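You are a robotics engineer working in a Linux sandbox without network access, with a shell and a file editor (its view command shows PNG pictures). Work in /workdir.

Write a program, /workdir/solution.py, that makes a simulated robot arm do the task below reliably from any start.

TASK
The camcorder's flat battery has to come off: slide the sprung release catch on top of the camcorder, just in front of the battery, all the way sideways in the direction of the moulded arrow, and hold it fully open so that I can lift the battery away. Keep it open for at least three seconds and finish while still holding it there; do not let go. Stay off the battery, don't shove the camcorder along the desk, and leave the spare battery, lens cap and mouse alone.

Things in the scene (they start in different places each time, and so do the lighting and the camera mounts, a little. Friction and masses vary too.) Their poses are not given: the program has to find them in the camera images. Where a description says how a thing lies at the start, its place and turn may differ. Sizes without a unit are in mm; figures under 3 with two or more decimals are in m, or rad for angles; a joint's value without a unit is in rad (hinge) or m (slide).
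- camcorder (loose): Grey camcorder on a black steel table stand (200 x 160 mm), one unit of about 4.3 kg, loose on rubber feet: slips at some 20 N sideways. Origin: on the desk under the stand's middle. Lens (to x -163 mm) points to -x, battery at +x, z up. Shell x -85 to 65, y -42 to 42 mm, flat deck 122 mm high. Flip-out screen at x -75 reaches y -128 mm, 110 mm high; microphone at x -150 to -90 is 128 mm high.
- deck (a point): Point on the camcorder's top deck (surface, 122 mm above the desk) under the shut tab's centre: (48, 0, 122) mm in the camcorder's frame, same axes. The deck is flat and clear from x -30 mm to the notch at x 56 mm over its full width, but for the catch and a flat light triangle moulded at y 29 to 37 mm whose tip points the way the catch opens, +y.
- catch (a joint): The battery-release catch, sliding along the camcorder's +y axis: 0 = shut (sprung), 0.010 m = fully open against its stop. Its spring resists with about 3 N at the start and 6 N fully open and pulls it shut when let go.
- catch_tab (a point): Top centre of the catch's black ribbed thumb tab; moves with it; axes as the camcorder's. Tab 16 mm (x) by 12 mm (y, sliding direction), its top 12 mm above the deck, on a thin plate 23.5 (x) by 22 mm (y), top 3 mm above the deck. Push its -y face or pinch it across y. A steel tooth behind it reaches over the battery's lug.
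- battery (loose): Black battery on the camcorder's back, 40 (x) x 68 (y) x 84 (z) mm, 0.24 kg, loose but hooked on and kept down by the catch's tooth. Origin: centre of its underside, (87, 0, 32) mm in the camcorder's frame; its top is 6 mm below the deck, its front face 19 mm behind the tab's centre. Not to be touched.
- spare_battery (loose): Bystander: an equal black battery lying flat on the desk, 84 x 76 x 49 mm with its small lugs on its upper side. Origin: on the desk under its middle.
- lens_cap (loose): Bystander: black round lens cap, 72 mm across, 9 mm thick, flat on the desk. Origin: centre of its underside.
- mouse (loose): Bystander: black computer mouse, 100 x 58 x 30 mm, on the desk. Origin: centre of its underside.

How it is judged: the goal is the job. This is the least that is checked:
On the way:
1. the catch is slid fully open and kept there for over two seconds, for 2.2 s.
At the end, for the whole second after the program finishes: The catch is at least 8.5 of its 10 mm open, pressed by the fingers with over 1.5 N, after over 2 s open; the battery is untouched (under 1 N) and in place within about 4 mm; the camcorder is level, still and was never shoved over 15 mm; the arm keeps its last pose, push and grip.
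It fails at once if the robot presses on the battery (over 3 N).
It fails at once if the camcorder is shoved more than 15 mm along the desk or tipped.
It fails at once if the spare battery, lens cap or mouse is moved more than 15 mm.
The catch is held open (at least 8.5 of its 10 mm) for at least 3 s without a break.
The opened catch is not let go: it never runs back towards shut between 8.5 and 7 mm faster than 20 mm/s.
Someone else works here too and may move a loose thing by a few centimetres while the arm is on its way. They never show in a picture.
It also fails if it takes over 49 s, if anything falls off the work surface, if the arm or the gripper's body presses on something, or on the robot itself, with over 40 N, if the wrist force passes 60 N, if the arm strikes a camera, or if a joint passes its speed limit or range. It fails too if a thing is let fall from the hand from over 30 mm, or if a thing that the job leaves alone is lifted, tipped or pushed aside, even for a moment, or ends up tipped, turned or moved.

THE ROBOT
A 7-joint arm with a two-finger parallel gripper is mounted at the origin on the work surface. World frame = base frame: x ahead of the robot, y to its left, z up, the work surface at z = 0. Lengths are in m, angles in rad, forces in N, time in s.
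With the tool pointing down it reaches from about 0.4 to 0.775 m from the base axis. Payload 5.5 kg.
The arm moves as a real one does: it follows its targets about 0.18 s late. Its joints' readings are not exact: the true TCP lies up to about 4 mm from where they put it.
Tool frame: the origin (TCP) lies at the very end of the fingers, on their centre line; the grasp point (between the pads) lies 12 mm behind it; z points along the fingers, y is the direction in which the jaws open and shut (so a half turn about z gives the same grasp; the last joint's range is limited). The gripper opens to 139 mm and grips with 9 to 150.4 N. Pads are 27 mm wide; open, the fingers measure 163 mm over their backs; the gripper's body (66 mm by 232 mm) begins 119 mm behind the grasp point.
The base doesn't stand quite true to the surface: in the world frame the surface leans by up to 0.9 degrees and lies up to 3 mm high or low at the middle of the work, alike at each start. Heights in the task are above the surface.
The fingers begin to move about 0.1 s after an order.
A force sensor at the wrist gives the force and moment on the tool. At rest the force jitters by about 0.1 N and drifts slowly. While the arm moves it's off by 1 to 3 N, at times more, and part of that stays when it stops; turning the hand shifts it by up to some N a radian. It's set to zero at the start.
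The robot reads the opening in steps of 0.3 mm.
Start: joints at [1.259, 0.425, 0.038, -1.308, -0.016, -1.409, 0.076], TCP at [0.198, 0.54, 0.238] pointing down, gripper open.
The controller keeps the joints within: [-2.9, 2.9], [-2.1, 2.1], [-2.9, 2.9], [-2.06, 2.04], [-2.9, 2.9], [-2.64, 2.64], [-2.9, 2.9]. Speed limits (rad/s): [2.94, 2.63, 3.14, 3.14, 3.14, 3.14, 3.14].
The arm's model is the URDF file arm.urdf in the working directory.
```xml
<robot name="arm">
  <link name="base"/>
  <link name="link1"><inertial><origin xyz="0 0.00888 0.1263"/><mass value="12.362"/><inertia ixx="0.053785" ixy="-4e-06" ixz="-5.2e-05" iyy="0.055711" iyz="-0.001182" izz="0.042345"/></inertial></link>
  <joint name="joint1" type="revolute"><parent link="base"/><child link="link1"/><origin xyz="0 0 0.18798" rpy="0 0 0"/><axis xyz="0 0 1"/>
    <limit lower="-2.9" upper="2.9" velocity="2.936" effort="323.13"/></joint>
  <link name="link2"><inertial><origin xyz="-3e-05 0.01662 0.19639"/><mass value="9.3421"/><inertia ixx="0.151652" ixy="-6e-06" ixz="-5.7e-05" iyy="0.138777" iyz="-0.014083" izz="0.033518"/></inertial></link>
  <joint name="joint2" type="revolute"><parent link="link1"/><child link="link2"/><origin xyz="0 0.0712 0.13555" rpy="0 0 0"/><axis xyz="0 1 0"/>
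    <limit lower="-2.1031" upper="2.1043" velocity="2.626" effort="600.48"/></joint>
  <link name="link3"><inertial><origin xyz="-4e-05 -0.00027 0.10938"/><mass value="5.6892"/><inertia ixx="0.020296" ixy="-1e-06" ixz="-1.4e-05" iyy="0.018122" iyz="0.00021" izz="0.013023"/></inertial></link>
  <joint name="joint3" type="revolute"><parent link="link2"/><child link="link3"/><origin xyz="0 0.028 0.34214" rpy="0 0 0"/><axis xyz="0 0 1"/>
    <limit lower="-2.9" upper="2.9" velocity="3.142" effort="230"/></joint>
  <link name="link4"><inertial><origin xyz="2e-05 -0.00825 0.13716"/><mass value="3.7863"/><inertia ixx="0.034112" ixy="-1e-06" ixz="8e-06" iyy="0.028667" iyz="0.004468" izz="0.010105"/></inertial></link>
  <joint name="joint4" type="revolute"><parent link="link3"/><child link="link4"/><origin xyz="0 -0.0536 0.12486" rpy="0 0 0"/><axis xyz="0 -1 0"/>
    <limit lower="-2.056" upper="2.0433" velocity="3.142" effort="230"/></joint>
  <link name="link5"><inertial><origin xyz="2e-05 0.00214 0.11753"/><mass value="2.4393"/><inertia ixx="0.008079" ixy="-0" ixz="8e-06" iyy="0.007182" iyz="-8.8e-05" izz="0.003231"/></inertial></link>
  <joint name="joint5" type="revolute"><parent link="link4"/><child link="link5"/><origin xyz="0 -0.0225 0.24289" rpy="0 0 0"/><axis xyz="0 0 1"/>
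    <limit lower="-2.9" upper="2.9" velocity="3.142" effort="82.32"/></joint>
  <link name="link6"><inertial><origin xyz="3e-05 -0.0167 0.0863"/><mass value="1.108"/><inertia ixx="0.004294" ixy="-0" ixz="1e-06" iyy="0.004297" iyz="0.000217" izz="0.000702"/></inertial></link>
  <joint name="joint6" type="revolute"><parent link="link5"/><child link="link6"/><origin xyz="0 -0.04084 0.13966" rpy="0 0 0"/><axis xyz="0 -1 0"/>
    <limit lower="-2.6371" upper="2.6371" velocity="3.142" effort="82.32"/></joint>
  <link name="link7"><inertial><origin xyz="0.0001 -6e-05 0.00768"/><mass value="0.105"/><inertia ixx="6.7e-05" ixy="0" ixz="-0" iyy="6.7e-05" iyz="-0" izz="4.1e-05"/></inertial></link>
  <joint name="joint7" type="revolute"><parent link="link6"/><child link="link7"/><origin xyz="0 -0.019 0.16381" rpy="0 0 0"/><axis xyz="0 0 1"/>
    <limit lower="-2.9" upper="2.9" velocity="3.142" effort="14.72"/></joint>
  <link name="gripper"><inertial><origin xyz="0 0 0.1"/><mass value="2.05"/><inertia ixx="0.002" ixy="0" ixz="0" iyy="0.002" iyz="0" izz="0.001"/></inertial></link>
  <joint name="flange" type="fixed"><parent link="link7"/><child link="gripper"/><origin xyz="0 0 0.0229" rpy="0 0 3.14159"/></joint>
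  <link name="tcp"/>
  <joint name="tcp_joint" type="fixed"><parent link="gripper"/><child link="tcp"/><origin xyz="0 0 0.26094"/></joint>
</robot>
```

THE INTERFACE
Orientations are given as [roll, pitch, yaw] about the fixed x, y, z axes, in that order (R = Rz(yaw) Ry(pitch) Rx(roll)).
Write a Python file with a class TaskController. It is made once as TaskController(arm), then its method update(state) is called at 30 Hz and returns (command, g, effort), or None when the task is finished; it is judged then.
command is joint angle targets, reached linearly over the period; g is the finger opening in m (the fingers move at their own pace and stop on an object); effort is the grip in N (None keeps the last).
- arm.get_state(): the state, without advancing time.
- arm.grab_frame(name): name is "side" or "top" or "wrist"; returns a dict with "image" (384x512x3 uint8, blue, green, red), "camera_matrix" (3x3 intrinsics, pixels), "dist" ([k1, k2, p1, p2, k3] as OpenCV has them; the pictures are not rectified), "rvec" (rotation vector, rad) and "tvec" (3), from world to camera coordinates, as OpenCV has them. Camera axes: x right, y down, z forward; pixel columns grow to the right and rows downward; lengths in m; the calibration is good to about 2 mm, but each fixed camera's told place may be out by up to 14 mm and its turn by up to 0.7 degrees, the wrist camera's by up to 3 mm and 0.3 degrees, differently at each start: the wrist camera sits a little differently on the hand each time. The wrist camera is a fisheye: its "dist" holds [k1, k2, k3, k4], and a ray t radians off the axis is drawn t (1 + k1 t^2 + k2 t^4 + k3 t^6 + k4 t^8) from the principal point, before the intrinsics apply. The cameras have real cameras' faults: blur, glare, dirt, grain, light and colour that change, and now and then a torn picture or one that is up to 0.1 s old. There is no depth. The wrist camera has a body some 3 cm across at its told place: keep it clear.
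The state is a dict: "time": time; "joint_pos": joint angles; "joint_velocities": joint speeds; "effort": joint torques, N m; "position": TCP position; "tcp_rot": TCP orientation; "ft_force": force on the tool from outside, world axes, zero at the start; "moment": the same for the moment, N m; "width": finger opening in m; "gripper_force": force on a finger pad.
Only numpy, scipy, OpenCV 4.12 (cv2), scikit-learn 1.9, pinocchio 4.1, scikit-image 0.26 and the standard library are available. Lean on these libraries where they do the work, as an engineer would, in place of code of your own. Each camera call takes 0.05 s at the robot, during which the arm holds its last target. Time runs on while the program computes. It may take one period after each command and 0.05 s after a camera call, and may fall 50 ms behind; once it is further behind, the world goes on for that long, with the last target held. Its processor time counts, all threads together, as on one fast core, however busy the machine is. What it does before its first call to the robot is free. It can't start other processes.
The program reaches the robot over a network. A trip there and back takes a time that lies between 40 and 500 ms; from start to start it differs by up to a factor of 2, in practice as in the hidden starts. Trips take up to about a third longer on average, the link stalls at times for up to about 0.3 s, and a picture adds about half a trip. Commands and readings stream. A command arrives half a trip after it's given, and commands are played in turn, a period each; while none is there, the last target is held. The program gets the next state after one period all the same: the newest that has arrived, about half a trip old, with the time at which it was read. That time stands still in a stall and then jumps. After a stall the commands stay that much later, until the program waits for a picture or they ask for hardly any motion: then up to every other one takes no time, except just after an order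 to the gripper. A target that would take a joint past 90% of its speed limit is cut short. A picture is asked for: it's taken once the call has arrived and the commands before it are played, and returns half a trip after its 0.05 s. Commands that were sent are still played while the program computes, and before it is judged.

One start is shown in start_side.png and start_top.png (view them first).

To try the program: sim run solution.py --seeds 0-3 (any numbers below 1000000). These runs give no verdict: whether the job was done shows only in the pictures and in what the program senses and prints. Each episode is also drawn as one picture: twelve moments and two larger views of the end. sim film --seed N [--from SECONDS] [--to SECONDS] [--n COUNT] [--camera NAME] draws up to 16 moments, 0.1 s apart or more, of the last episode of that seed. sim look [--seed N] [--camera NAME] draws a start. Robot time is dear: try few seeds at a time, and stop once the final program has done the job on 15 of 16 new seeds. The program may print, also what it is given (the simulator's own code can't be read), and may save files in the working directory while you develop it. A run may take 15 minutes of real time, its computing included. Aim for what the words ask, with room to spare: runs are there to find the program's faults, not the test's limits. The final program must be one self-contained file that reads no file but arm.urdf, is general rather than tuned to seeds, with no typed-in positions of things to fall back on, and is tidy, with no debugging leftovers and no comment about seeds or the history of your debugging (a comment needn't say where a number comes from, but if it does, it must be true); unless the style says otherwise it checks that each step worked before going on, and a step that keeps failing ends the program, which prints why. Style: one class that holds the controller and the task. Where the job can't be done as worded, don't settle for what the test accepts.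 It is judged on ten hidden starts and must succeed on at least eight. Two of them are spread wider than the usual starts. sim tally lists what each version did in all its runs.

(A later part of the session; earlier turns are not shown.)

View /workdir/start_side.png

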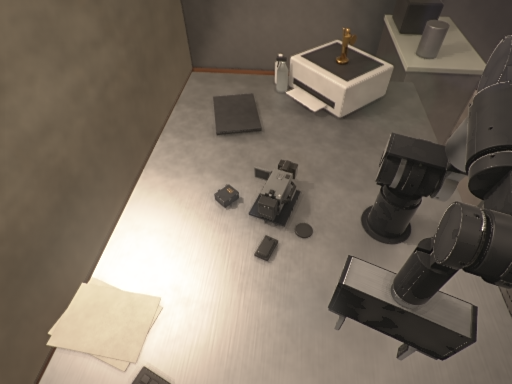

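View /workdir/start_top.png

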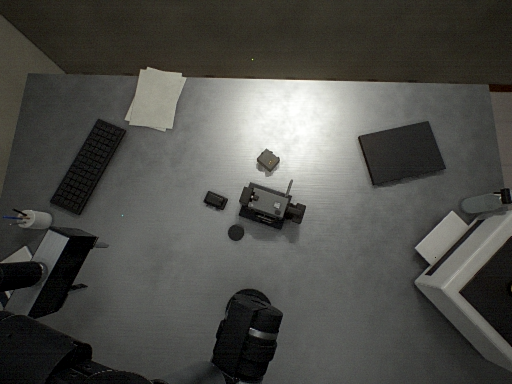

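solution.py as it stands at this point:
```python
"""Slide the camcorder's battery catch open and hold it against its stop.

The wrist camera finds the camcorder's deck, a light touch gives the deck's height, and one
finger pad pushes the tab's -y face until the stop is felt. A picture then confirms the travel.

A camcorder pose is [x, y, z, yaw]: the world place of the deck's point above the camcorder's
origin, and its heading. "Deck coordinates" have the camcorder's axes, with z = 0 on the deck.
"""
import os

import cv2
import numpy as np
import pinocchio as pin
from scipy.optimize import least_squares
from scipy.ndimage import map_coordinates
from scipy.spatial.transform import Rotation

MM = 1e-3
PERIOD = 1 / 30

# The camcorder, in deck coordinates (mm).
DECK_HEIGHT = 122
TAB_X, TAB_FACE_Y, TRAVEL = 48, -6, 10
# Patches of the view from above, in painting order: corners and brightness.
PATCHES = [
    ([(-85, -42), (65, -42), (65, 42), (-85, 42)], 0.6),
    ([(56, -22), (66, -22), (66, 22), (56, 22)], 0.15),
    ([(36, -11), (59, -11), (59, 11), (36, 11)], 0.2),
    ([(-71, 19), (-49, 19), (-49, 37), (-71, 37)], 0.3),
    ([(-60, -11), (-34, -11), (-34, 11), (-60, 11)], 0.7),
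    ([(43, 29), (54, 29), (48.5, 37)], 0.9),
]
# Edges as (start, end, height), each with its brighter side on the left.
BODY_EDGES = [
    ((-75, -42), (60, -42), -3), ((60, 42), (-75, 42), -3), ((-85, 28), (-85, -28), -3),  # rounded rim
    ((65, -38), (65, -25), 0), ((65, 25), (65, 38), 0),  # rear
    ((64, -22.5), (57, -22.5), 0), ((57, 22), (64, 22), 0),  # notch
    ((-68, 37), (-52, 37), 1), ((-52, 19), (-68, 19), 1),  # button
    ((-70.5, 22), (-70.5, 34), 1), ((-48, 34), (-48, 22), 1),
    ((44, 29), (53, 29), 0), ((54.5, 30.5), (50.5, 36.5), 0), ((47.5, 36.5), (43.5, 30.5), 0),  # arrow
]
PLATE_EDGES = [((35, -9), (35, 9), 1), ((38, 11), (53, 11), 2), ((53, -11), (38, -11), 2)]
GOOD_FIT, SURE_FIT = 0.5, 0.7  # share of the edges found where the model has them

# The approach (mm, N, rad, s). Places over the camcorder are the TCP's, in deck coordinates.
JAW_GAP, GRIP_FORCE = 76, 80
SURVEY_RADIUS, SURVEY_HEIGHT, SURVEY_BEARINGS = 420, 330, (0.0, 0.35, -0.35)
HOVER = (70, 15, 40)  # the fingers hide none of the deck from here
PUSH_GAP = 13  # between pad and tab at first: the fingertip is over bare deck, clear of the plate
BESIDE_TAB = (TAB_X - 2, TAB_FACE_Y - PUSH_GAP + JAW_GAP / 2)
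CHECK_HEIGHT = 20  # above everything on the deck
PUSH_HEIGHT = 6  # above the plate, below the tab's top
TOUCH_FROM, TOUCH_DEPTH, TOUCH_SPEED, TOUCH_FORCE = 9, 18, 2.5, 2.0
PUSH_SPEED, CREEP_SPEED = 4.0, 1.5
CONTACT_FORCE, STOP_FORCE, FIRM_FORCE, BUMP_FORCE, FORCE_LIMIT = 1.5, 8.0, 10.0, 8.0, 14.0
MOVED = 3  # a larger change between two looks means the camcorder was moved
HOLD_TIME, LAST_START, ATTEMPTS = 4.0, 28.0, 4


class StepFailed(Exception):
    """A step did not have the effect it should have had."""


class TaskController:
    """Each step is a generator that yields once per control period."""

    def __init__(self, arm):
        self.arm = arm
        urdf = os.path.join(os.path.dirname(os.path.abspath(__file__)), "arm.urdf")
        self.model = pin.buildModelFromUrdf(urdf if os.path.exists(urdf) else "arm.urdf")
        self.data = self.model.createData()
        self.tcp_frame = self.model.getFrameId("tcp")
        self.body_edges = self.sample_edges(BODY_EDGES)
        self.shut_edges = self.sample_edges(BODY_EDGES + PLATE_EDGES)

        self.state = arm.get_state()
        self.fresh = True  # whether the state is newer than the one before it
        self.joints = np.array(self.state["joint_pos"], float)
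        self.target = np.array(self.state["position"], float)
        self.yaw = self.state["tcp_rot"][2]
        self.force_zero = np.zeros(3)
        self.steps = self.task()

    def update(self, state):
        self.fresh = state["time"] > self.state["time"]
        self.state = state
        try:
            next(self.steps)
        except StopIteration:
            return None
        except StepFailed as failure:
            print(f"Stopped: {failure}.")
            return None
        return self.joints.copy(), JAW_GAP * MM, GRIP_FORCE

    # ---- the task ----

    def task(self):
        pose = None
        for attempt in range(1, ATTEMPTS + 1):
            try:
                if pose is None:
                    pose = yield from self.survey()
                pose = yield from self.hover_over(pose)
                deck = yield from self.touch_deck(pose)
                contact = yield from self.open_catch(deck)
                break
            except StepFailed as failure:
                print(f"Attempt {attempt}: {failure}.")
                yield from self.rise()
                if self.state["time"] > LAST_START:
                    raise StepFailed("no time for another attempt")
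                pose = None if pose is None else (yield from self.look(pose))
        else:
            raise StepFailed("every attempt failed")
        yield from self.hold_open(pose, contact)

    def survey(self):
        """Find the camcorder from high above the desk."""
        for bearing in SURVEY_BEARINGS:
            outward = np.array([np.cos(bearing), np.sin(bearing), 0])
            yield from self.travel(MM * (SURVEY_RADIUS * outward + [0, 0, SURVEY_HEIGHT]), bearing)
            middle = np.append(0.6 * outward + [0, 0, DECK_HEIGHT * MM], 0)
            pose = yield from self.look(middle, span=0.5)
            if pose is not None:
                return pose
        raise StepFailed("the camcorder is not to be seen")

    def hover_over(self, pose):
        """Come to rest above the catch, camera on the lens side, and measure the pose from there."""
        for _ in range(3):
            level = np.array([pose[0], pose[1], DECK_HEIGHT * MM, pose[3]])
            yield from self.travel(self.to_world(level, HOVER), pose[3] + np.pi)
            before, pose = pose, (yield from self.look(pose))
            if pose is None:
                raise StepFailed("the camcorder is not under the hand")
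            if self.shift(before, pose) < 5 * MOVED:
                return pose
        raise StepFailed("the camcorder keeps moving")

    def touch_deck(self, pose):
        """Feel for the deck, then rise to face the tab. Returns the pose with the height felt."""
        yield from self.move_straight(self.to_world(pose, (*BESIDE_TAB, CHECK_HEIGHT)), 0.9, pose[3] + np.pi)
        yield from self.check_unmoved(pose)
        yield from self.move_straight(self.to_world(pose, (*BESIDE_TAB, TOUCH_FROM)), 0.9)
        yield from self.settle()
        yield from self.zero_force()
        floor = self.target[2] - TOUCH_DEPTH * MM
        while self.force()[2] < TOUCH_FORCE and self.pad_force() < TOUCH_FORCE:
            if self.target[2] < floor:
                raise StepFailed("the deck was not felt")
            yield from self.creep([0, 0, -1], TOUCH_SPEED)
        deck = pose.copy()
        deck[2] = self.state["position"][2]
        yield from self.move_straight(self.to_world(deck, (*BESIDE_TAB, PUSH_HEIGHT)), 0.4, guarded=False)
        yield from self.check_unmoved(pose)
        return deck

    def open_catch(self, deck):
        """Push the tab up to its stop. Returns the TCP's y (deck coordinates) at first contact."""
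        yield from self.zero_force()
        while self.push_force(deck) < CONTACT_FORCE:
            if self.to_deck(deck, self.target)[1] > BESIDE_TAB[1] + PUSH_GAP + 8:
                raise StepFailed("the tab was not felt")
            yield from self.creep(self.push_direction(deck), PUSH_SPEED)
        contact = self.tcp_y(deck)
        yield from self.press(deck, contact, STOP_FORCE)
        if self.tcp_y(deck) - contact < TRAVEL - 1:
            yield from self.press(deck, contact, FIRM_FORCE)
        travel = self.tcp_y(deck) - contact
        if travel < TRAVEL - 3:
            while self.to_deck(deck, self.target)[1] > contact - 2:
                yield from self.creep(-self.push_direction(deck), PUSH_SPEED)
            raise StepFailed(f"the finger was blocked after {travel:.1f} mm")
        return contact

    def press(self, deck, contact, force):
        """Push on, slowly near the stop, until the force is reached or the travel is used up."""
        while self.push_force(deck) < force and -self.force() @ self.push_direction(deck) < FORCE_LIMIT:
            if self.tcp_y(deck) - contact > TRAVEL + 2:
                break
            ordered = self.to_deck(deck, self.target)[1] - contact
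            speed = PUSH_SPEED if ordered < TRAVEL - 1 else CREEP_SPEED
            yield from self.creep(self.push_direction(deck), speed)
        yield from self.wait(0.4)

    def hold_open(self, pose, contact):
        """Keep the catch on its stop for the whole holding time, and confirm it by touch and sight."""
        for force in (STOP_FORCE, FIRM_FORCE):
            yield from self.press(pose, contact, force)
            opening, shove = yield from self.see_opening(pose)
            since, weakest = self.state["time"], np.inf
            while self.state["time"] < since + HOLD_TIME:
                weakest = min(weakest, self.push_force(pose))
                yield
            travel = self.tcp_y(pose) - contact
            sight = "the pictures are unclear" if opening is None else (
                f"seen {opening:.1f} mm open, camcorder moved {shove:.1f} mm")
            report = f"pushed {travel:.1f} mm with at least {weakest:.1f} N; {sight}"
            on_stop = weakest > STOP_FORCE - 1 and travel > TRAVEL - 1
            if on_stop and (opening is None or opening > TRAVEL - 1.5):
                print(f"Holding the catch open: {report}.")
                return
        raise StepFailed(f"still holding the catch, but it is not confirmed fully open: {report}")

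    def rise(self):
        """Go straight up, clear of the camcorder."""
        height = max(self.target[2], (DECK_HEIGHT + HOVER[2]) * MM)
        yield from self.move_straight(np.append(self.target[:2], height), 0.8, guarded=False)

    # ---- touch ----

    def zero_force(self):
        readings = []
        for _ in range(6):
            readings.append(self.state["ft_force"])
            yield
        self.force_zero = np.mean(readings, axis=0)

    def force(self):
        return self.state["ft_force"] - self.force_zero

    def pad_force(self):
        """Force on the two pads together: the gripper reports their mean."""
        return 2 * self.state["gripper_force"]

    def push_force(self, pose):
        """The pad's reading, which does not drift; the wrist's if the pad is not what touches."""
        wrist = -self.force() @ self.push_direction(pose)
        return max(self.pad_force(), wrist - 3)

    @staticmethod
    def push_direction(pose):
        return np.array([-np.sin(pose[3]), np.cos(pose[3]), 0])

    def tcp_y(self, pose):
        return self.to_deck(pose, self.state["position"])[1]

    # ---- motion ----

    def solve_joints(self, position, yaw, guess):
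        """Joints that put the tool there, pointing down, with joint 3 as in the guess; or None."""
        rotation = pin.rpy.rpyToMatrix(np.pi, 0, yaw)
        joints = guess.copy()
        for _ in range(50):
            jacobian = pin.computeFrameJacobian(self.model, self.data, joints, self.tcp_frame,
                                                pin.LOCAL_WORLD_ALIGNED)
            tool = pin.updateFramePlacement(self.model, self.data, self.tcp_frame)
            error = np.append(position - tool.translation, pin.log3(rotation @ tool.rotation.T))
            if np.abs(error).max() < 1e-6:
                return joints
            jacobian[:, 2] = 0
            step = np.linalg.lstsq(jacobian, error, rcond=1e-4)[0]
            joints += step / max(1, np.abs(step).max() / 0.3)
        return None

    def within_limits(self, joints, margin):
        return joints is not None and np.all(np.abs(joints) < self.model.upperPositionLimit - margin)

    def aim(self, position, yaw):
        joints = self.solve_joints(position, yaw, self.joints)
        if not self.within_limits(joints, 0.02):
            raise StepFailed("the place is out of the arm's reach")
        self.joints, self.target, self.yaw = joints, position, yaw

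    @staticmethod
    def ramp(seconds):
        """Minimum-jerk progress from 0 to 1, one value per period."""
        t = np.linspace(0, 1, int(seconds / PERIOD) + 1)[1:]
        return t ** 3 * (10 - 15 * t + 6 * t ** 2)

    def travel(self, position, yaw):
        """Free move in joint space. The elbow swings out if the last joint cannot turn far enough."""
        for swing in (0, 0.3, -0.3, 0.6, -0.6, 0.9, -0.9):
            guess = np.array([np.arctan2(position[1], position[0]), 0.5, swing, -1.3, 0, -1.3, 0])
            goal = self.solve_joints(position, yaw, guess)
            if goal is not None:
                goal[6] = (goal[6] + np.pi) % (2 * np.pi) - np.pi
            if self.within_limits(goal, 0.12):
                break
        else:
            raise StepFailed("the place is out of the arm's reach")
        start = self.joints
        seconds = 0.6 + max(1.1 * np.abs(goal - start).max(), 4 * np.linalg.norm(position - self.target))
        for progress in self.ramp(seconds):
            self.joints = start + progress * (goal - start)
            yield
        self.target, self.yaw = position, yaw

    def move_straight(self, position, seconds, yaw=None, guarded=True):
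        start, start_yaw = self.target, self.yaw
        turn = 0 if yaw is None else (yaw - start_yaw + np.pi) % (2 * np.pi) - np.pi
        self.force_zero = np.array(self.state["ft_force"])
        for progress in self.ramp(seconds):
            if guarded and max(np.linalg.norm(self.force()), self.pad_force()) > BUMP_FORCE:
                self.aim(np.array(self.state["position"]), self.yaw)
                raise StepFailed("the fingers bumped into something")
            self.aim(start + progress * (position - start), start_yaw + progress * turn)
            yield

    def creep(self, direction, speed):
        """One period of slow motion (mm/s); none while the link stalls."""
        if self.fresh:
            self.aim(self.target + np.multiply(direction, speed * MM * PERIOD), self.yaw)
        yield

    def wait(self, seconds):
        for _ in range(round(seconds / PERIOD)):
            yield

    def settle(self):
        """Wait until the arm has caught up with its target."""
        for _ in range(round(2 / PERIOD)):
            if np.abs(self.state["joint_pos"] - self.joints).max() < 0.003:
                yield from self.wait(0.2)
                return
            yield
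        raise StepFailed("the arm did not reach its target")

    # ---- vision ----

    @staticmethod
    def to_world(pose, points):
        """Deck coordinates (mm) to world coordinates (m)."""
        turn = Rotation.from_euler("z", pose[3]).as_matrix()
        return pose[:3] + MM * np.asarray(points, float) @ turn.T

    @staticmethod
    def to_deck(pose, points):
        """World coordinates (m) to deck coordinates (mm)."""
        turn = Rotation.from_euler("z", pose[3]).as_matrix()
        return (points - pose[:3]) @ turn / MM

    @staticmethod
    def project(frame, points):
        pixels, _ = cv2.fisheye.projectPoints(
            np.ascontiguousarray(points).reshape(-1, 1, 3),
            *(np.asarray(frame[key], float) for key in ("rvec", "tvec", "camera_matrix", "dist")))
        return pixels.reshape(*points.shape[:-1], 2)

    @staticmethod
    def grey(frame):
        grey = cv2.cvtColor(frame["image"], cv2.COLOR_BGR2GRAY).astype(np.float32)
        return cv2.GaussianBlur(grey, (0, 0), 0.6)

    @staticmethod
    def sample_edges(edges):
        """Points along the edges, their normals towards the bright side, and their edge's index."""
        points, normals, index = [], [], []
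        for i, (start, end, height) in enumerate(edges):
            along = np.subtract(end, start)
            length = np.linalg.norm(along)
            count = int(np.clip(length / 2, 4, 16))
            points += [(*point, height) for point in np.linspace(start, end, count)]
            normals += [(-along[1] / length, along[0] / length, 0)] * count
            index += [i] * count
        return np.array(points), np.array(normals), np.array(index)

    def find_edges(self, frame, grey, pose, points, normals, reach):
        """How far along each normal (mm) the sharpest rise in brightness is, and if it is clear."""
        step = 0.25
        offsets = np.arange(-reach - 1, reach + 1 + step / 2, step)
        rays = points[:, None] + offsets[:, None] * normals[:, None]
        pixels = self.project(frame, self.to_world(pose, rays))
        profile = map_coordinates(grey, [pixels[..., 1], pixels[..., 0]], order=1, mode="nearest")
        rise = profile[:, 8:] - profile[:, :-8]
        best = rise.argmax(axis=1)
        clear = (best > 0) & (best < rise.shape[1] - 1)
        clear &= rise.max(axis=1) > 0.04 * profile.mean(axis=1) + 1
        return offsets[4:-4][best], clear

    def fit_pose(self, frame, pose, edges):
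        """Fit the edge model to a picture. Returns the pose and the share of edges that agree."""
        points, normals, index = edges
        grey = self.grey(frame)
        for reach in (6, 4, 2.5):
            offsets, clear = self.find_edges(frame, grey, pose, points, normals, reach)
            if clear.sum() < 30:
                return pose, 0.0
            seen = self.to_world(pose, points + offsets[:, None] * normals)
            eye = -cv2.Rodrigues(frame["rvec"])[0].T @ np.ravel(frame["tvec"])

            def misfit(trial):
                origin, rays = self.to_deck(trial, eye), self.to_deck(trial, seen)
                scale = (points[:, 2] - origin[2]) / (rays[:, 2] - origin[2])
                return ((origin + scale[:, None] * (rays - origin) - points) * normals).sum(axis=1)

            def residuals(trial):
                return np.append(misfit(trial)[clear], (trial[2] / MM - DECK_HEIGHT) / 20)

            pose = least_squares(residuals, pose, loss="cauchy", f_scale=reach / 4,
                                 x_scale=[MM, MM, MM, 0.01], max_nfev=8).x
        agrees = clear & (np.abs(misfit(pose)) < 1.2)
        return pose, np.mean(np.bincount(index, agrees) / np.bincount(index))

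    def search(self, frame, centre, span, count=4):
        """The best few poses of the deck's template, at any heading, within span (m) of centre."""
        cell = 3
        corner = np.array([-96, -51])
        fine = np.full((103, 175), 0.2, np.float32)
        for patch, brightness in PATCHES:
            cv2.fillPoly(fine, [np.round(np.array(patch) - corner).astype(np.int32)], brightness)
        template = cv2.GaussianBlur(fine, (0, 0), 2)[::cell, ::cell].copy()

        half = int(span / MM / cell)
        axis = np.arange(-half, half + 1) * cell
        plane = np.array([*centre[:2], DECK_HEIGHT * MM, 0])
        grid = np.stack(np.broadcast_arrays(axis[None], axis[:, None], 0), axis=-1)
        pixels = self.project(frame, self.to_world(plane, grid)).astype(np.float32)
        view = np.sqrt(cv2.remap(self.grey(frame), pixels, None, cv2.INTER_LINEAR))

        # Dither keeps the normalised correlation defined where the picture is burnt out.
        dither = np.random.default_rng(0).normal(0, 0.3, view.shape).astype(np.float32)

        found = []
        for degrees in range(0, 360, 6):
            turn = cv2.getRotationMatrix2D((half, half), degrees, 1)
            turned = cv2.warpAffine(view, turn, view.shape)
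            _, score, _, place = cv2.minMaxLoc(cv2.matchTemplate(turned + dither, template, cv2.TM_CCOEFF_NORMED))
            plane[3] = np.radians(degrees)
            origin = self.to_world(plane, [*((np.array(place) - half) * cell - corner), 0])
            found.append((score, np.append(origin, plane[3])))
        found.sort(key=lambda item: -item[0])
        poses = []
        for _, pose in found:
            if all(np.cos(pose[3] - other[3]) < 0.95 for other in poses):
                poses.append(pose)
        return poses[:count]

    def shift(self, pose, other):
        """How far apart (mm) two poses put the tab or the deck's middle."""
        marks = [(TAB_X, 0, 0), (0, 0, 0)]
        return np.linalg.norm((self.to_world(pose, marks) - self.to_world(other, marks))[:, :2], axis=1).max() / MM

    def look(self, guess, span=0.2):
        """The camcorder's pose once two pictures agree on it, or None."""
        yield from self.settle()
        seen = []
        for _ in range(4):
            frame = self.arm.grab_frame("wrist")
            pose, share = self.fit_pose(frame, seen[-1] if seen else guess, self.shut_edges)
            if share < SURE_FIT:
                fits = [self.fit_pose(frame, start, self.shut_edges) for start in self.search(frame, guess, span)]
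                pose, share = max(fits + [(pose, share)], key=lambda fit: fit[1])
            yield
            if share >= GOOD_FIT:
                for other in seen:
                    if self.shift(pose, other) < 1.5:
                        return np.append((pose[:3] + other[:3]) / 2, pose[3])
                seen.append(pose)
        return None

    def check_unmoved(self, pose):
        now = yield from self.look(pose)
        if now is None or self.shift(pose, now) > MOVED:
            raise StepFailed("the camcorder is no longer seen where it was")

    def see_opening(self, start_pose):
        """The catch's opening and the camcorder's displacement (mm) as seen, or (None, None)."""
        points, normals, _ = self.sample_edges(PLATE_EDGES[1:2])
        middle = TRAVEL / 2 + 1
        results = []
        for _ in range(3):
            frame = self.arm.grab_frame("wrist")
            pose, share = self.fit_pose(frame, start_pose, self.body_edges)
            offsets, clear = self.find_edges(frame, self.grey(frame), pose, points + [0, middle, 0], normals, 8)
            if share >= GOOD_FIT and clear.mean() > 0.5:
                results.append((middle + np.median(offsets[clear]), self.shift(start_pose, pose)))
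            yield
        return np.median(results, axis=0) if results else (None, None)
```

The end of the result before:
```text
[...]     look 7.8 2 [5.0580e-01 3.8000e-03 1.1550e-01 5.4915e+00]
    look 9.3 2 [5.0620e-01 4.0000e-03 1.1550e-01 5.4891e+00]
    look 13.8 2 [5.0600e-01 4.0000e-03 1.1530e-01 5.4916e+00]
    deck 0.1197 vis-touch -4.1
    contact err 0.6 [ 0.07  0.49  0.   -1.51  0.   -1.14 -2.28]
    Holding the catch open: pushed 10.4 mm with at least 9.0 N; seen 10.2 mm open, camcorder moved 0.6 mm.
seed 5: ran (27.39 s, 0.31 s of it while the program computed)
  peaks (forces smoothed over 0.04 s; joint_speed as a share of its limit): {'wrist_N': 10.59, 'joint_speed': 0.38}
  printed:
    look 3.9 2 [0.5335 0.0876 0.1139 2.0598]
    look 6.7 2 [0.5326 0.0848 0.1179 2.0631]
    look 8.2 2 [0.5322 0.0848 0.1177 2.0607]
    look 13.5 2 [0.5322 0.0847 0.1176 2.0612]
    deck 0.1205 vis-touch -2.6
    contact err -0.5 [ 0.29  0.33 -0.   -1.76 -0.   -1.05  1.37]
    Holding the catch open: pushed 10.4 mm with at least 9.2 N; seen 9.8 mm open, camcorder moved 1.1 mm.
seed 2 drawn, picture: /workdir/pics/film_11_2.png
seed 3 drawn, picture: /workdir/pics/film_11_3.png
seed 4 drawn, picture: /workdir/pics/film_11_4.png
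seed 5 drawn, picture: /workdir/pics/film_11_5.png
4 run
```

```bash
cd /workdir; cat > dev/t7.py <<'E'
from dev.u import *
import sys
from dev.fake import T
n=int(sys.argv[1]); im=[]
for k in range(-n,0):
    d=load('r_',k);F=d['frames'];p=d['deck'];L=d['log']
    im.append(cv2.resize(F[-1]['image'][110:280,170:340],None,fx=2.3,fy=2.3,interpolation=cv2.INTER_CUBIC))
    sh=[[round(T.fit_pose(F[i],l[2],T.shut_edges)[1],2) for i in range(l[0],l[1])] for l in d['looks'] if l[2] is not None]
    sh.append([round(T.fit_pose(f,p,T.body_edges)[1],2) for f in F[-3:]])
    t=np.array([s['time'] for s in L]);f=np.array([s['ft_force'] for s in L]);i=np.linalg.norm(f,axis=1).argmax()
    print(str(sh).replace('np.float64','').replace('(','').replace(')',''),'peak',t[i].round(1),f[i].round(1),'gap',np.diff(t).max().round(2),'end',T.to_deck(p,L[-1]['position']).round(1))
while len(im)%4: im.append(im[0]*0)
cv2.imwrite('m.png',np.vstack([np.hstack(im[i:i+4]) for i in range(0,len(im),4)]))
E
python -m dev.t7 4
```

View /workdir/m.png

View /workdir/pics/film_11_3.png

```text
[[0.84, 0.8], [0.96, 0.97], [0.83, 0.83], [0.87, 0.88], [0.84, 0.84, 0.84]] peak 12.2 [-5.8  1.6  8.7] gap 0.38 end [46.1 41.9  6. ]
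[[0.89, 0.88], [0.92, 0.94], [0.78, 0.77], [0.88, 0.89], [0.84, 0.81, 0.82]] peak 21.0 [11.6  1.1 -5.1] gap 0.48 end [46.  42.   6.1]
[[0.98, 0.98], [0.96, 0.94], [0.87, 0.85], [0.91, 0.91], [0.8, 0.8, 0.8]] peak 24.2 [-1.8 -9.1  1.2] gap 0.27 end [46.1 43.   6. ]
[[0.95, 0.92], [0.93, 0.93], [0.78, 0.77], [0.83, 0.83], [0.8, 0.8, 0.82]] peak 14.4 [-6.1 -1.2 12. ] gap 0.28 end [46.1 42.9  6.1]
```

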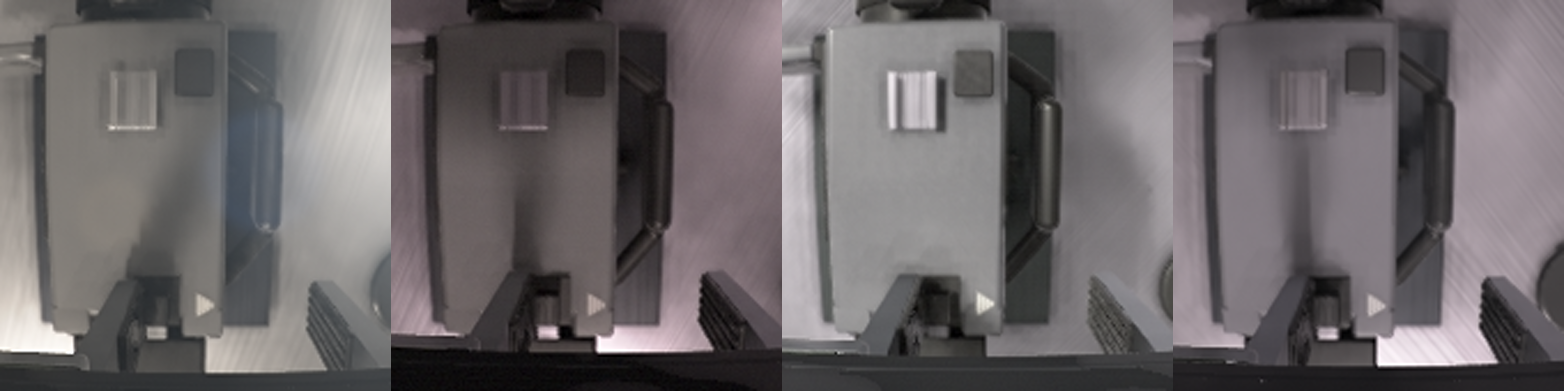

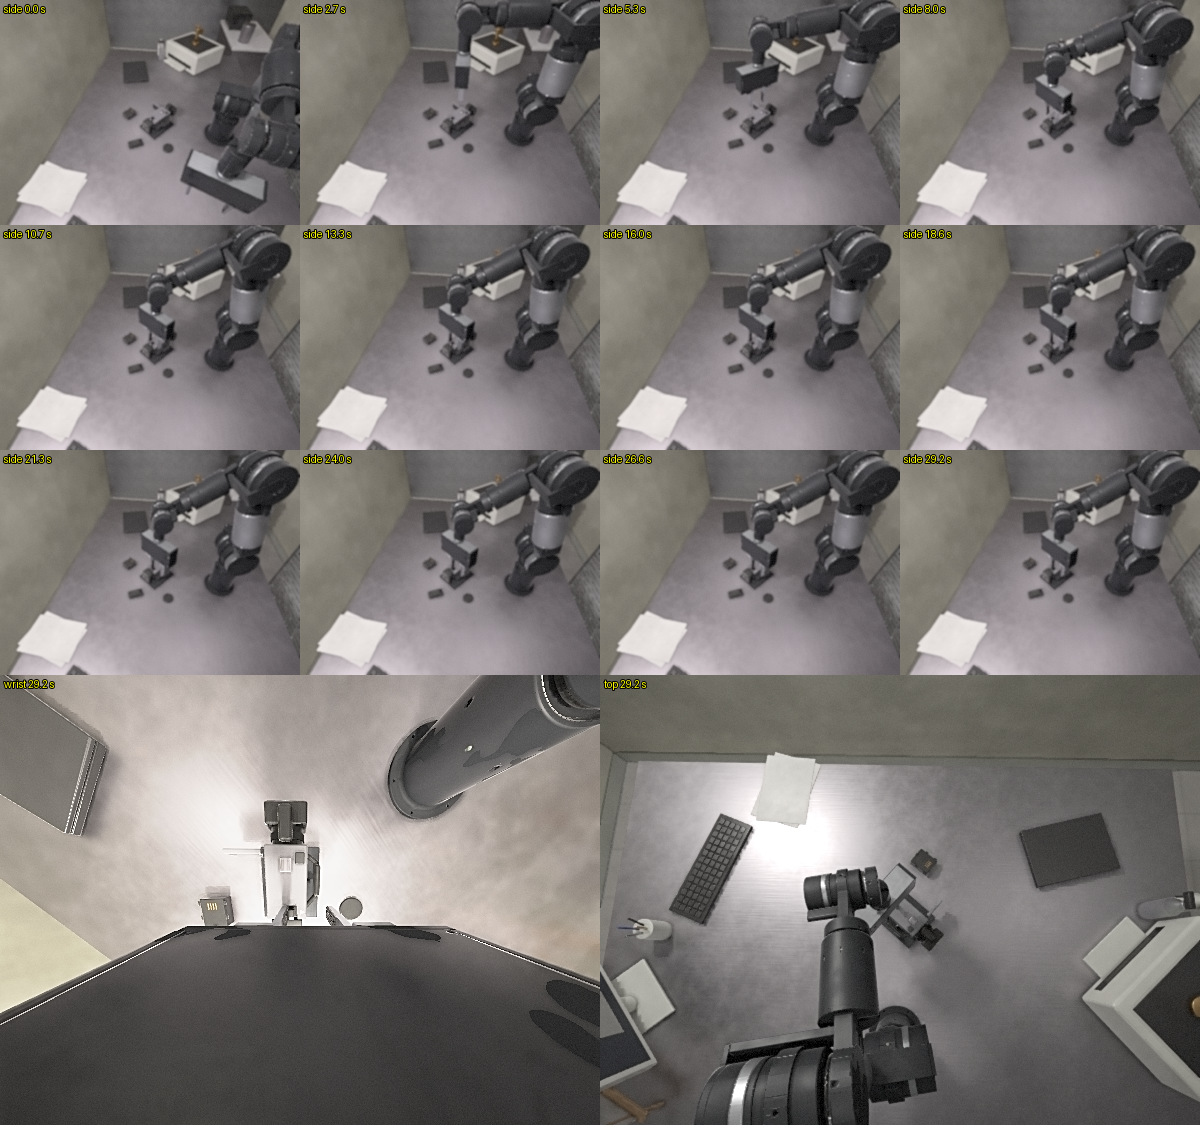

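```bash
cd /workdir; python - <<'E'
s=open('solution.py').read()
def rep(a,b):
    global s
    assert s.count(a)==1,a
    s=s.replace(a,b)
rep("TOUCH_FORCE = 9, 18, 2.5, 2.0","TOUCH_FORCE = 10, 19, 2.5, 2.0")
rep("4.0, 28.0, 4","4.0, 24.0, 4")
rep("while self.force()[2] < TOUCH_FORCE and self.pad_force() < TOUCH_FORCE:","while self.contact_force([0, 0, -1]) < TOUCH_FORCE:")
rep('''    def push_force(self, pose):
        """The pad's reading, which does not drift; the wrist's if the pad is not what touches."""
        wrist = -self.force() @ self.push_direction(pose)
        return max(self.pad_force(), wrist - 3)
''','''    def contact_force(self, direction):
        """Resistance to moving that way: the pads' reading, or the wrist's less its possible error."""
        return max(self.pad_force(), -self.force() @ direction - WRIST_ERROR)

    def push_force(self, pose):
        return self.contact_force(self.push_direction(pose))
''')
rep("while self.push_force(deck) < force and -self.force() @ self.push_direction(deck) < FORCE_LIMIT:\n            if self.tcp_y(deck) - contact > TRAVEL + 2:\n                break\n","while self.push_force(deck) < force and self.tcp_y(deck) - contact < TRAVEL + 2:\n")
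rep("CONTACT_FORCE, STOP_FORCE, FIRM_FORCE, BUMP_FORCE, FORCE_LIMIT = 1.5, 8.0, 10.0, 8.0, 14.0","CONTACT_FORCE, STOP_FORCE, FIRM_FORCE = 1.5, 8.0, 10.0  # the spring alone gives 3 to 6 N\nBUMP_FORCE, WRIST_ERROR = 8.0, 3.0")
rep('''            _, score, _, place = cv2.minMaxLoc(cv2.matchTemplate(turned + dither, template, cv2.TM_CCOEFF_NORMED))
''','''            scores = cv2.matchTemplate(turned + dither, template, cv2.TM_CCOEFF_NORMED)
            _, score, _, place = cv2.minMaxLoc(scores)
''')
rep('''        return np.linalg.norm((self.to_world(pose, marks) - self.to_world(other, marks))[:, :2], axis=1).max() / MM
''','''        apart = self.to_world(pose, marks) - self.to_world(other, marks)
        return np.linalg.norm(apart[:, :2], axis=1).max() / MM
''')
rep('''                fits = [self.fit_pose(frame, start, self.shut_edges) for start in self.search(frame, guess, span)]
''','''                starts = self.search(frame, guess, span)
                fits = [self.fit_pose(frame, start, self.shut_edges) for start in starts]
''')
rep("from scipy.optimize import least_squares\nfrom scipy.ndimage import map_coordinates\n","from scipy.ndimage import map_coordinates\nfrom scipy.optimize import least_squares\n")
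rep("points, normals, _ = self.sample_edges(PLATE_EDGES[1:2])","points, normals, _ = self.sample_edges([PLATE_LEADING_EDGE])")
rep("PLATE_EDGES = [((35, -9), (35, 9), 1), ((38, 11), (53, 11), 2), ((53, -11), (38, -11), 2)]","PLATE_LEADING_EDGE = ((38, 11), (53, 11), 2)\nPLATE_EDGES = [((35, -9), (35, 9), 1), PLATE_LEADING_EDGE, ((53, -11), (38, -11), 2)]")
open('solution.py','w').write(s)
E
cat > dev/t8.py <<'E'
import solution as S,numpy as np
from dev.fake import A
for r in (.40,.42,.45,.6,.74,.775):
  out=[]
  for yaw in range(0,360,10):
    T=S.TaskController(A()); T.state['ft_force']=np.zeros(3)
    y=np.radians(yaw); p=np.array([r-.048*np.cos(y),-.048*np.sin(y),.12,y])
    try:
        list(T.travel(T.to_world(p,S.HOVER),y+np.pi))
        for P in ((*S.BESIDE_TAB,0),(46,43,6)): list(T.move_straight(T.to_world(p,P),.2,guarded=False))
    except S.StepFailed: out.append(yaw)
  print(r,out)
E
python -m dev.t8
cat solution.py dev/wrap.txt > dbg.py; cat >> dbg.py <<'E'
    n=0
    def hover_over(s,p):
        s.n+=1
        if s.n==1: p=p+[.03,-.025,0,.15]
        p=yield from super().hover_over(p)
        if s.n==1: p=p+[-.02,.025,0,-.1]
        return p
E
sim run dbg.py --seeds 6-7
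```

```text
0.4 [0, 30, 40, 50, 350]
0.42 [0, 60, 70, 80, 90, 350]
0.45 [0]
0.6 []
0.74 [10]
0.775 [0, 10, 240, 250, 260, 270, 280, 290]
seed 6: ran (36.54 s, 0.22 s of it while the program computed)
  peaks (forces smoothed over 0.04 s; joint_speed as a share of its limit): {'wrist_N': 9.37, 'joint_speed': 0.45}
  printed:
    look 4.0 2 [ 0.5302 -0.0012  0.1194  0.1474]
    look 8.0 2 [ 0.5303 -0.0028  0.1205  0.1517]
    look 9.7 2 [ 0.5308 -0.0029  0.1209  0.152 ]
    look 11.3 2 [ 0.5315 -0.0025  0.1212  0.153 ]
    Attempt 1: the camcorder is no longer seen where it was.
    look 12.8 2 [ 0.5315 -0.0026  0.1208  0.1533]
    look 14.3 2 [ 0.5308 -0.0029  0.1211  0.1512]
    look 15.9 2 [ 0.5309 -0.0025  0.121   0.1503]
    look 22.8 2 [ 0.5307 -0.0026  0.1213  0.1516]
    deck 0.1209 vis-touch 0.2
    contact err -0.5 [ 0.58  0.86 -0.9  -1.27  0.66 -1.31  2.68]
    Holding the catch open: pushed 10.5 mm with at least 9.3 N; seen 10.0 mm open, camcorder moved 0.5 mm.
seed 7: ran (33.77 s, 0.12 s of it while the program computed)
  peaks (forces smoothed over 0.04 s; joint_speed as a share of its limit): {'wrist_N': 10.14, 'joint_speed': 0.45}
  printed:
    look 3.6 2 [0.4422 0.0127 0.1178 5.7045]
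    look 8.3 4 None
    Attempt 1: the camcorder is not under the hand.
    look 9.6 2 [0.4426 0.0101 0.119  5.7091]
    look 11.2 2 [0.4428 0.0104 0.119  5.7081]
    look 13.0 2 [0.443  0.0108 0.1192 5.707 ]
    look 19.4 2 [0.4429 0.0107 0.12   5.707 ]
    deck 0.1199 vis-touch -0.9
    contact err 0.9 [ 0.12  0.37  0.   -1.7   0.   -1.07 -2.45]
    Holding the catch open: pushed 10.5 mm with at least 8.8 N; seen 9.5 mm open, camcorder moved 0.6 mm.
seed 6 drawn, picture: /workdir/pics/film_13_6.png
seed 7 drawn, picture: /workdir/pics/film_13_7.png
2 run
```

```bash
cd /workdir; python - <<'E'
from dev.u import *
from dev.fake import T
np.set_printoptions(precision=3,suppress=True)
im=[]
for k in (-2,-1):
    d=load('r_',k);l=d['looks'][1];f=d['frames'][l[0]];im.append(f['image'])
    print(d['deck'])
    for s in T.search(f,d['deck']+[.03,-.025,0,.15],.2,8): print(s,*T.fit_pose(f,s,T.shut_edges))
cv2.imwrite('m.png',np.hstack(im))
E
```

View /workdir/m.png

View /workdir/pics/film_13_6.png

```text
[0.443 0.01  0.12  5.708]
[ 0.494 -0.119  0.122  5.655] [ 0.492 -0.116  0.124  5.691] 0.2745098039215686
[0.606 0.12  0.122 1.676] [0.606 0.12  0.122 1.676] 0.0
[0.609 0.096 0.122 4.817] [0.609 0.096 0.122 4.817] 0.0
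[ 0.473 -0.096  0.122  2.199] [ 0.476 -0.094  0.128  2.187] 0.0
[ 0.502 -0.137  0.122  5.236] [ 0.503 -0.138  0.128  5.192] 0.12978524743230624
[ 0.493 -0.155  0.122  4.294] [ 0.493 -0.158  0.122  4.294] 0.0
[ 0.47  -0.143  0.122  3.77 ] [ 0.475 -0.142  0.121  3.79 ] 0.1300770308123249
[ 0.501 -0.128  0.122  1.047] [ 0.5   -0.129  0.122  1.035] 0.1799719887955182
[ 0.531 -0.003  0.121  0.151]
[ 0.531 -0.004  0.122  0.105] [ 0.53  -0.003  0.12   0.152] 0.9534313725490196
[ 0.664 -0.08   0.122  1.78 ] [ 0.668 -0.08   0.112  1.793] 0.22146358543417366
[ 0.64  -0.083  0.122  2.409] [ 0.639 -0.082  0.126  2.39 ] 0.19566993464052285
[ 0.501 -0.007  0.122  3.246] [ 0.504 -0.006  0.12   3.286] 0.21288515406162464
[ 0.658 -0.088  0.122  5.969] [ 0.656 -0.091  0.122  6.018] 0.22671568627450978
[ 0.681 -0.17   0.122  4.503] [ 0.674 -0.168  0.13   4.483] 0.10171568627450979
[ 0.644 -0.077  0.122  0.524] [ 0.652 -0.077  0.102  0.507] 0.0
[ 0.672 -0.118  0.122  5.027] [ 0.677 -0.115  0.113  5.011] 0.11764705882352941
```

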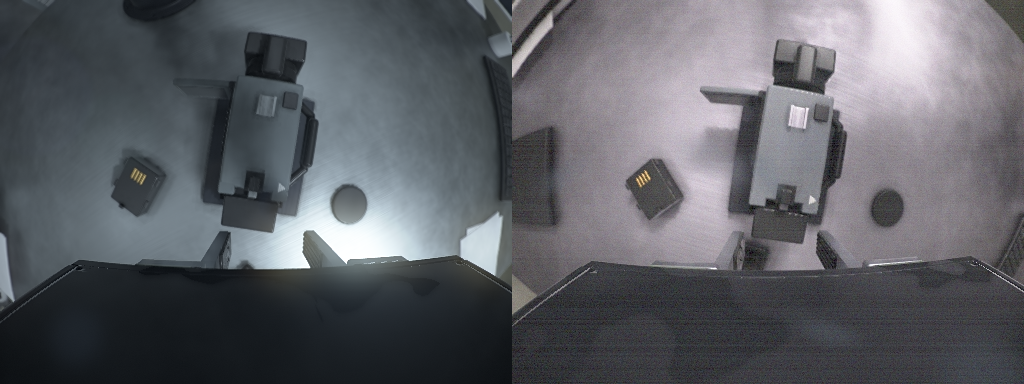

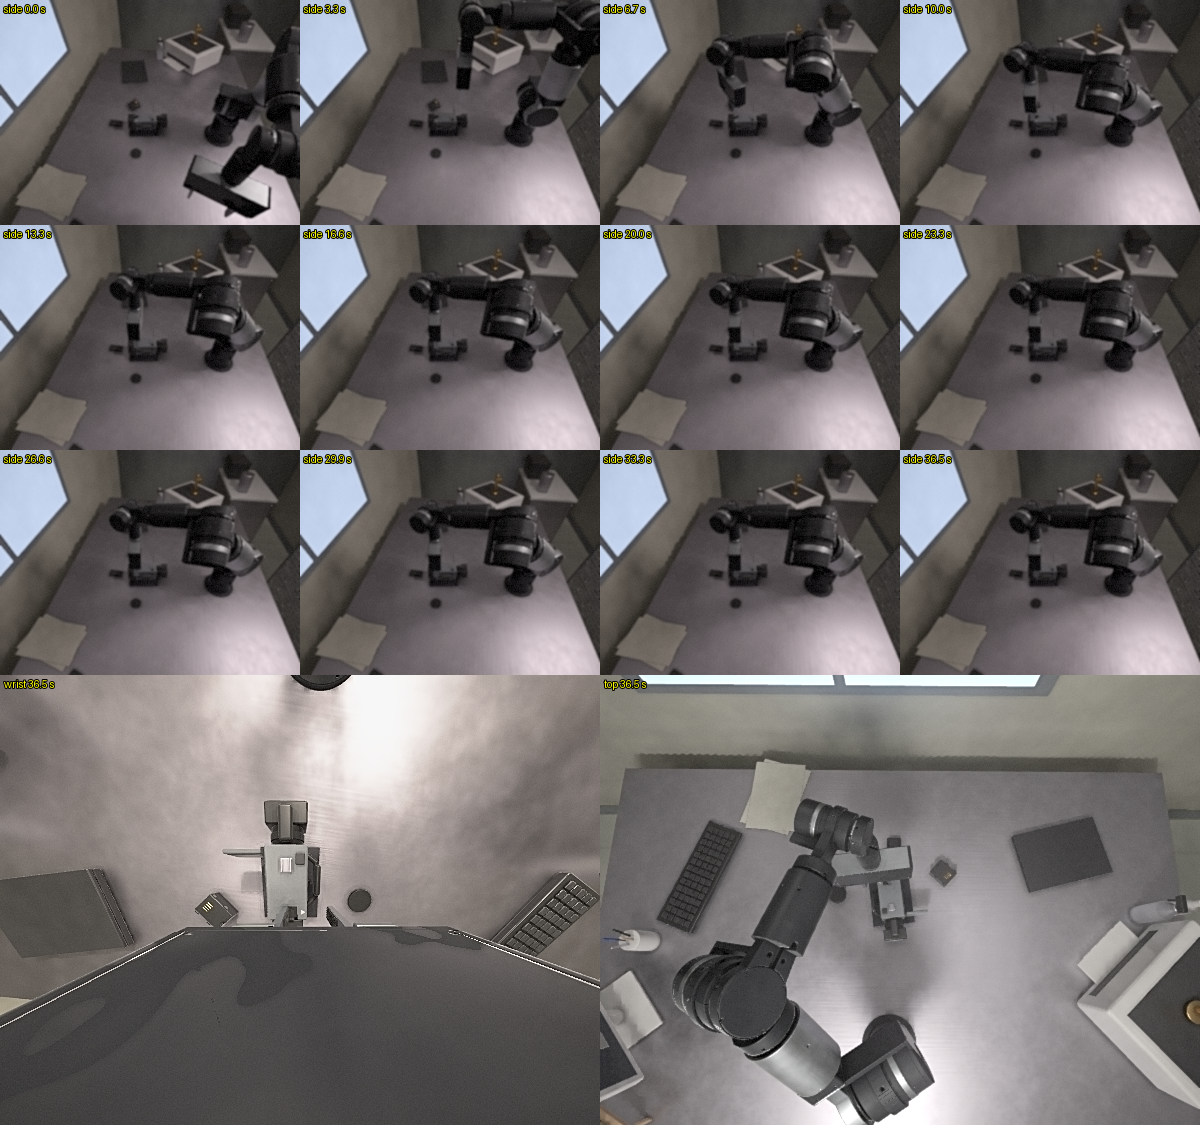

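```bash
cd /workdir; cat > dev/t9.py <<'E'
from dev.u import *
import solution as S
from dev.fake import T
np.set_printoptions(precision=2,suppress=True,linewidth=200)
items=[]
for k in range(len(glob.glob('data/r_*'))):
    d=load('r_',k);good=[l for l in d['looks'] if l[2] is not None];p=good[1][2]
    if k>=4: items+=[(d['frames'][l[0]],p) for l in d['looks'][:3]]
items+=[(load('p1')['frames'][i],np.array([.6196,-.0325,.1168,4.753])) for i in (2,5)]
items+=[(load('p2')['frames'][i],np.array([.597,.1892,.1168,4.8852])) for i in (0,1)]
def run(frame,truth,prep,span=.4):
        cell=3;corner=np.array([-96,-51]);pad=30
        fine=np.full((103+2*pad,175+2*pad),.2,np.float32)
        for patch,b in S.PATCHES: cv2.fillPoly(fine,[np.round(np.array(patch)-corner+pad).astype(np.int32)],b)
        template=prep(255*cv2.GaussianBlur(fine,(0,0),2)[::cell,::cell].copy())[10:-10,10:-10].copy()
        half=int(span*1e3/cell);axis=np.arange(-half,half+1)*cell;plane=np.array([.55,0,.122,0])
        grid=np.stack(np.broadcast_arrays(axis[None],axis[:,None],0),-1)
        px=T.project(frame,T.to_world(plane,grid)).astype(np.float32)
        view=prep(cv2.remap(T.grey(frame),px,None,cv2.INTER_LINEAR))
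        template-=template.mean();template/=np.abs(template).sum()
        tr=fa=0
        for deg in range(0,360,6):
            t=cv2.warpAffine(view,cv2.getRotationMatrix2D((half,half),deg,1),view.shape)
            _,sc,_,pl=cv2.minMaxLoc(cv2.matchTemplate(t,template,cv2.TM_CCORR));plane[3]=np.radians(deg)
            o=T.to_world(plane,[*((np.array(pl)-half)*cell-corner),0])
            if np.linalg.norm(o[:2]-truth[:2])<.012 and np.cos(plane[3]-truth[3])>.97: tr=max(tr,sc)
            else: fa=max(fa,sc)
        return tr/fa
def mk(s,c):
    def prep(v):
        v=np.log(v+10);return np.tanh((v-cv2.GaussianBlur(v,(0,0),s))/c)
    return prep
for s,c in ((1,.02),(1.5,.02),(1.5,.05),(2,.03),(2,.08),(3,.05),(4,.1)):
    r=np.array([run(f,p,mk(s,c)) for f,p in items]);print(s,c,r.min().round(2),r)
E
python -m dev.t9
```

```text
1 0.02 1.19 [1.51 1.52 1.37 1.46 1.33 1.26 1.44 1.31 1.35 1.52 1.38 1.29 1.42 1.41 1.41 1.38 1.31 1.4  1.51 1.38 1.19 1.42]
1.5 0.02 1.18 [1.48 1.41 1.3  1.45 1.28 1.18 1.42 1.26 1.28 1.38 1.32 1.28 1.39 1.48 1.47 1.4  1.39 1.3  1.4  1.3  1.3  1.32]
1.5 0.05 1.17 [1.46 1.35 1.27 1.41 1.28 1.17 1.41 1.33 1.28 1.41 1.29 1.24 1.35 1.38 1.38 1.39 1.37 1.34 1.4  1.31 1.26 1.35]
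2 0.03 1.13 [1.48 1.35 1.22 1.44 1.23 1.13 1.37 1.21 1.26 1.37 1.3  1.25 1.42 1.51 1.5  1.42 1.47 1.35 1.39 1.32 1.3  1.34]
2 0.08 1.12 [1.46 1.31 1.19 1.4  1.25 1.12 1.35 1.28 1.26 1.38 1.26 1.19 1.36 1.38 1.39 1.38 1.41 1.34 1.36 1.3  1.3  1.33]
3 0.05 1.05 [1.54 1.27 1.2  1.45 1.28 1.05 1.4  1.2  1.35 1.46 1.34 1.23 1.52 1.58 1.58 1.47 1.57 1.46 1.43 1.39 1.34 1.33]
4 0.1 1.03 [1.57 1.34 1.21 1.46 1.34 1.03 1.43 1.26 1.41 1.46 1.38 1.22 1.5  1.58 1.58 1.45 1.59 1.52 1.44 1.42 1.4  1.4 ]
```

```bash
cd /workdir; python - <<'E'
s=open('solution.py').read()
def rep(a,b):
    global s
    assert s.count(a)==1,a
    s=s.replace(a,b)
rep(s[s.index("    def search("):s.index("    def shift(")],'''    @staticmethod
    def local_contrast(grey):
        """Lighter (+1) or darker (-1) than the surroundings, whatever the lighting."""
        log = np.log(grey + 10)
        return np.tanh((log - cv2.GaussianBlur(log, (0, 0), 1.2)) / 0.02)

    def search(self, frame, centre, span, count=6):
        """The best few poses of the deck's template, at any heading, within span (m) of centre."""
        cell = 3
        corner = np.array([-96, -51])
        drawing = np.full((103, 175), 50, np.float32)
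        for patch, brightness in PATCHES:
            cv2.fillPoly(drawing, [(np.array(patch) - corner).astype(np.int32)], 255 * brightness)
        template = self.local_contrast(cv2.GaussianBlur(drawing, (0, 0), 2)[::cell, ::cell])
        template -= template.mean()

        half = int(span / MM / cell)
        axis = np.arange(-half, half + 1) * cell
        plane = np.array([*centre[:2], DECK_HEIGHT * MM, 0])
        grid = np.stack(np.broadcast_arrays(axis[None], axis[:, None], 0), axis=-1)
        pixels = self.project(frame, self.to_world(plane, grid)).astype(np.float32)
        view = self.local_contrast(cv2.remap(self.grey(frame), pixels, None, cv2.INTER_LINEAR))

        found = []
        for degrees in range(0, 360, 5):
            turned = cv2.warpAffine(view, cv2.getRotationMatrix2D((half, half), degrees, 1), view.shape)
            _, score, _, place = cv2.minMaxLoc(cv2.matchTemplate(turned, template, cv2.TM_CCORR))
            plane[3] = np.radians(degrees)
            origin = self.to_world(plane, [*((np.array(place) - half) * cell - corner), 0])
            found.append((score, np.append(origin, plane[3])))
        found.sort(key=lambda item: -item[0])
        return [pose for _, pose in found[:count]]

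''')
rep("(48.5, 37)], 0.9)","(49, 37)], 0.9)")
rep(s[s.index("    def travel("):s.index("        start = self.joints\n")],'''    def choose_posture(self, places, yaw):
        """Joints for the first place, such that the others can be reached from there.

        The elbow swings out sideways when a joint would otherwise come too near its limit.
        """
        bearing = np.arctan2(places[0][1], places[0][0])
        options = []
        for swing in sorted(np.linspace(-1.2, 1.2, 9), key=abs):
            joints = np.array([bearing, 0.5, swing, -1.3, 0, -1.3, 0])
            path = []
            for place in places:
                joints = self.solve_joints(place, yaw, joints)
                if joints is None:
                    break
                if not path:
                    joints[6] = (joints[6] + np.pi) % (2 * np.pi) - np.pi
                path.append(joints)
            else:
                if self.limit_margin(path) > 0.1:
                    return path[0]
                options.append(path)
        if not options or self.limit_margin(max(options, key=self.limit_margin)) < 0.01:
            raise StepFailed("the place is out of the arm's reach")
        return max(options, key=self.limit_margin)[0]

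    def travel(self, position, yaw, later=()):
        """Free move in joint space, to a posture that also suits the later places."""
        goal = self.choose_posture([position, *later], yaw)
''')
rep('''    def within_limits(self, joints, margin):
        return joints is not None and np.all(np.abs(joints) < self.model.upperPositionLimit - margin)
''','''    def limit_margin(self, joints):
        return np.min(self.model.upperPositionLimit - np.abs(joints))
''')
rep("if not self.within_limits(joints, 0.02):","if joints is None or self.limit_margin(joints) < 0.005:")
rep('''            yield from self.travel(self.to_world(level, HOVER), pose[3] + np.pi)
''','''            push = [(*BESIDE_TAB, 0), (BESIDE_TAB[0], BESIDE_TAB[1] + PUSH_GAP + TRAVEL + 2, 0)]
            yield from self.travel(self.to_world(level, HOVER), pose[3] + np.pi, self.to_world(level, push))
''')
open('solution.py','w').write(s)
E
cat > dev/t8.py <<'E'
import solution as S,numpy as np
from dev.fake import A
pin=S.pin
for r in (.39,.40,.42,.45,.5,.6,.7,.74,.775):
  out=[];sw=[];zmin=1;vmax=0
  for yaw in list(range(-30,30,2))+list(range(30,330,10)):
    T=S.TaskController(A()); T.state['ft_force']=np.zeros(3)
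    y=np.radians(yaw); p=np.array([r-.048*np.cos(y),-.048*np.sin(y),.122,y])
    try:
        list(T.travel(np.array([.42,0,.33]),0)); q=T.joints
        for _ in T.travel(T.to_world(p,S.HOVER),y+np.pi,T.to_world(p,[(46,19,0),(46,44,0)])):
            pin.framesForwardKinematics(T.model,T.data,T.joints); zmin=min(zmin,T.data.oMf[T.tcp_frame].translation[2]); vmax=max(vmax,(abs(T.joints-q)*30/T.model.velocityLimit).max());q=T.joints
        for P in ((*S.BESIDE_TAB,0),(46,43,6)): list(T.move_straight(T.to_world(p,P),.2,guarded=False))
        if abs(T.joints[2])>1: sw.append(yaw)
    except S.StepFailed: out.append(yaw)
  print(r,'fail',out,'1.2:',sw,round(zmin,3),round(vmax,2))
E
python -m dev.t8
python - <<'E'
exec(open('dev/t9.py').read().split('def run')[0])
import time
for f,p in items:
    t=time.process_time();c=T.search(f,np.array([.6,0]),.5);r=[T.fit_pose(f,s,T.shut_edges) for s in c];b=max(r,key=lambda x:x[1])
    print(np.array([x[1] for x in r]),round(T.shift(b[0],p),1),round(time.process_time()-t,2))
E
```

```text
0.39 fail [] 1.2: [-10, -8, -6, -4, -2, 0, 2, 4, 6, 8] 0.159 0.46
0.4 fail [] 1.2: [-10, -8, -6, -4, -2, 0, 2, 4, 6] 0.159 0.46
0.42 fail [] 1.2: [-10, -8, -6, -4, -2, 0, 2, 4] 0.159 0.46
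0.45 fail [] 1.2: [-8, -6, -4, -2, 0, 2] 0.16 0.46
0.5 fail [] 1.2: [-2, 0] 0.162 0.46
0.6 fail [] 1.2: [] 0.162 0.46
0.7 fail [] 1.2: [6] 0.162 0.46
0.74 fail [] 1.2: [2, 4, 6, 8, 10, 12] 0.162 0.46
0.775 fail [8, 10, 260, 270] 1.2: [-2, 0, 2, 4, 6, 12, 14, 16, 18] 0.162 0.46
[0.82 0.83 0.12 0.17 0.82 0.13] 2.3 0.25
[0.96 0.96 0.13 0.13 0.97 0.  ] 0.1 0.22
[0.83 0.83 0.2  0.   0.26 0.  ] 0.3 0.2
[0.88 0.89 0.18 0.   0.17 0.  ] 2.9 0.2
[0.92 0.92 0.25 0.   0.27 0.  ] 0.1 0.2
[0.78 0.   0.78 0.   0.28 0.26] 0.4 0.2
[0.98 0.23 0.98 0.98 0.23 0.14] 2.2 0.22
[0.95 0.96 0.18 0.96 0.18 0.18] 0.0 0.22
[0.87 0.87 0.24 0.87 0.21 0.  ] 0.5 0.21
[0.96 0.19 0.95 0.96 0.12 0.16] 1.2 0.22
[0.93 0.29 0.93 0.93 0.15 0.29] 0.0 0.21
[0.78 0.23 0.2  0.77 0.78 0.21] 0.4 0.24
[0.83 0.82 0.17 0.13 0.17 0.24] 2.6 0.25
[0.97 0.97 0.18 0.97 0.11 0.19] 0.1 0.24
[0.95 0.95 0.18 0.95 0.2  0.12] 0.0 0.24
[0.88 0.88 0.2  0.19 0.14 0.  ] 1.6 0.25
[0.95 0.94 0.21 0.21 0.95 0.39] 0.0 0.25
[0.96 0.96 0.21 0.21 0.97 0.19] 0.5 0.27
[0.99 0.99 0.18 0.18 0.99 0.96] 2.7 0.26
[1.   1.   0.16 0.23 0.21 0.  ] 0.1 0.24
[0.83 0.12 0.82 0.18 0.12 0.81] 6.9 0.27
[0.87 0.2  0.87 0.88 0.19 0.  ] 0.1 0.26
```

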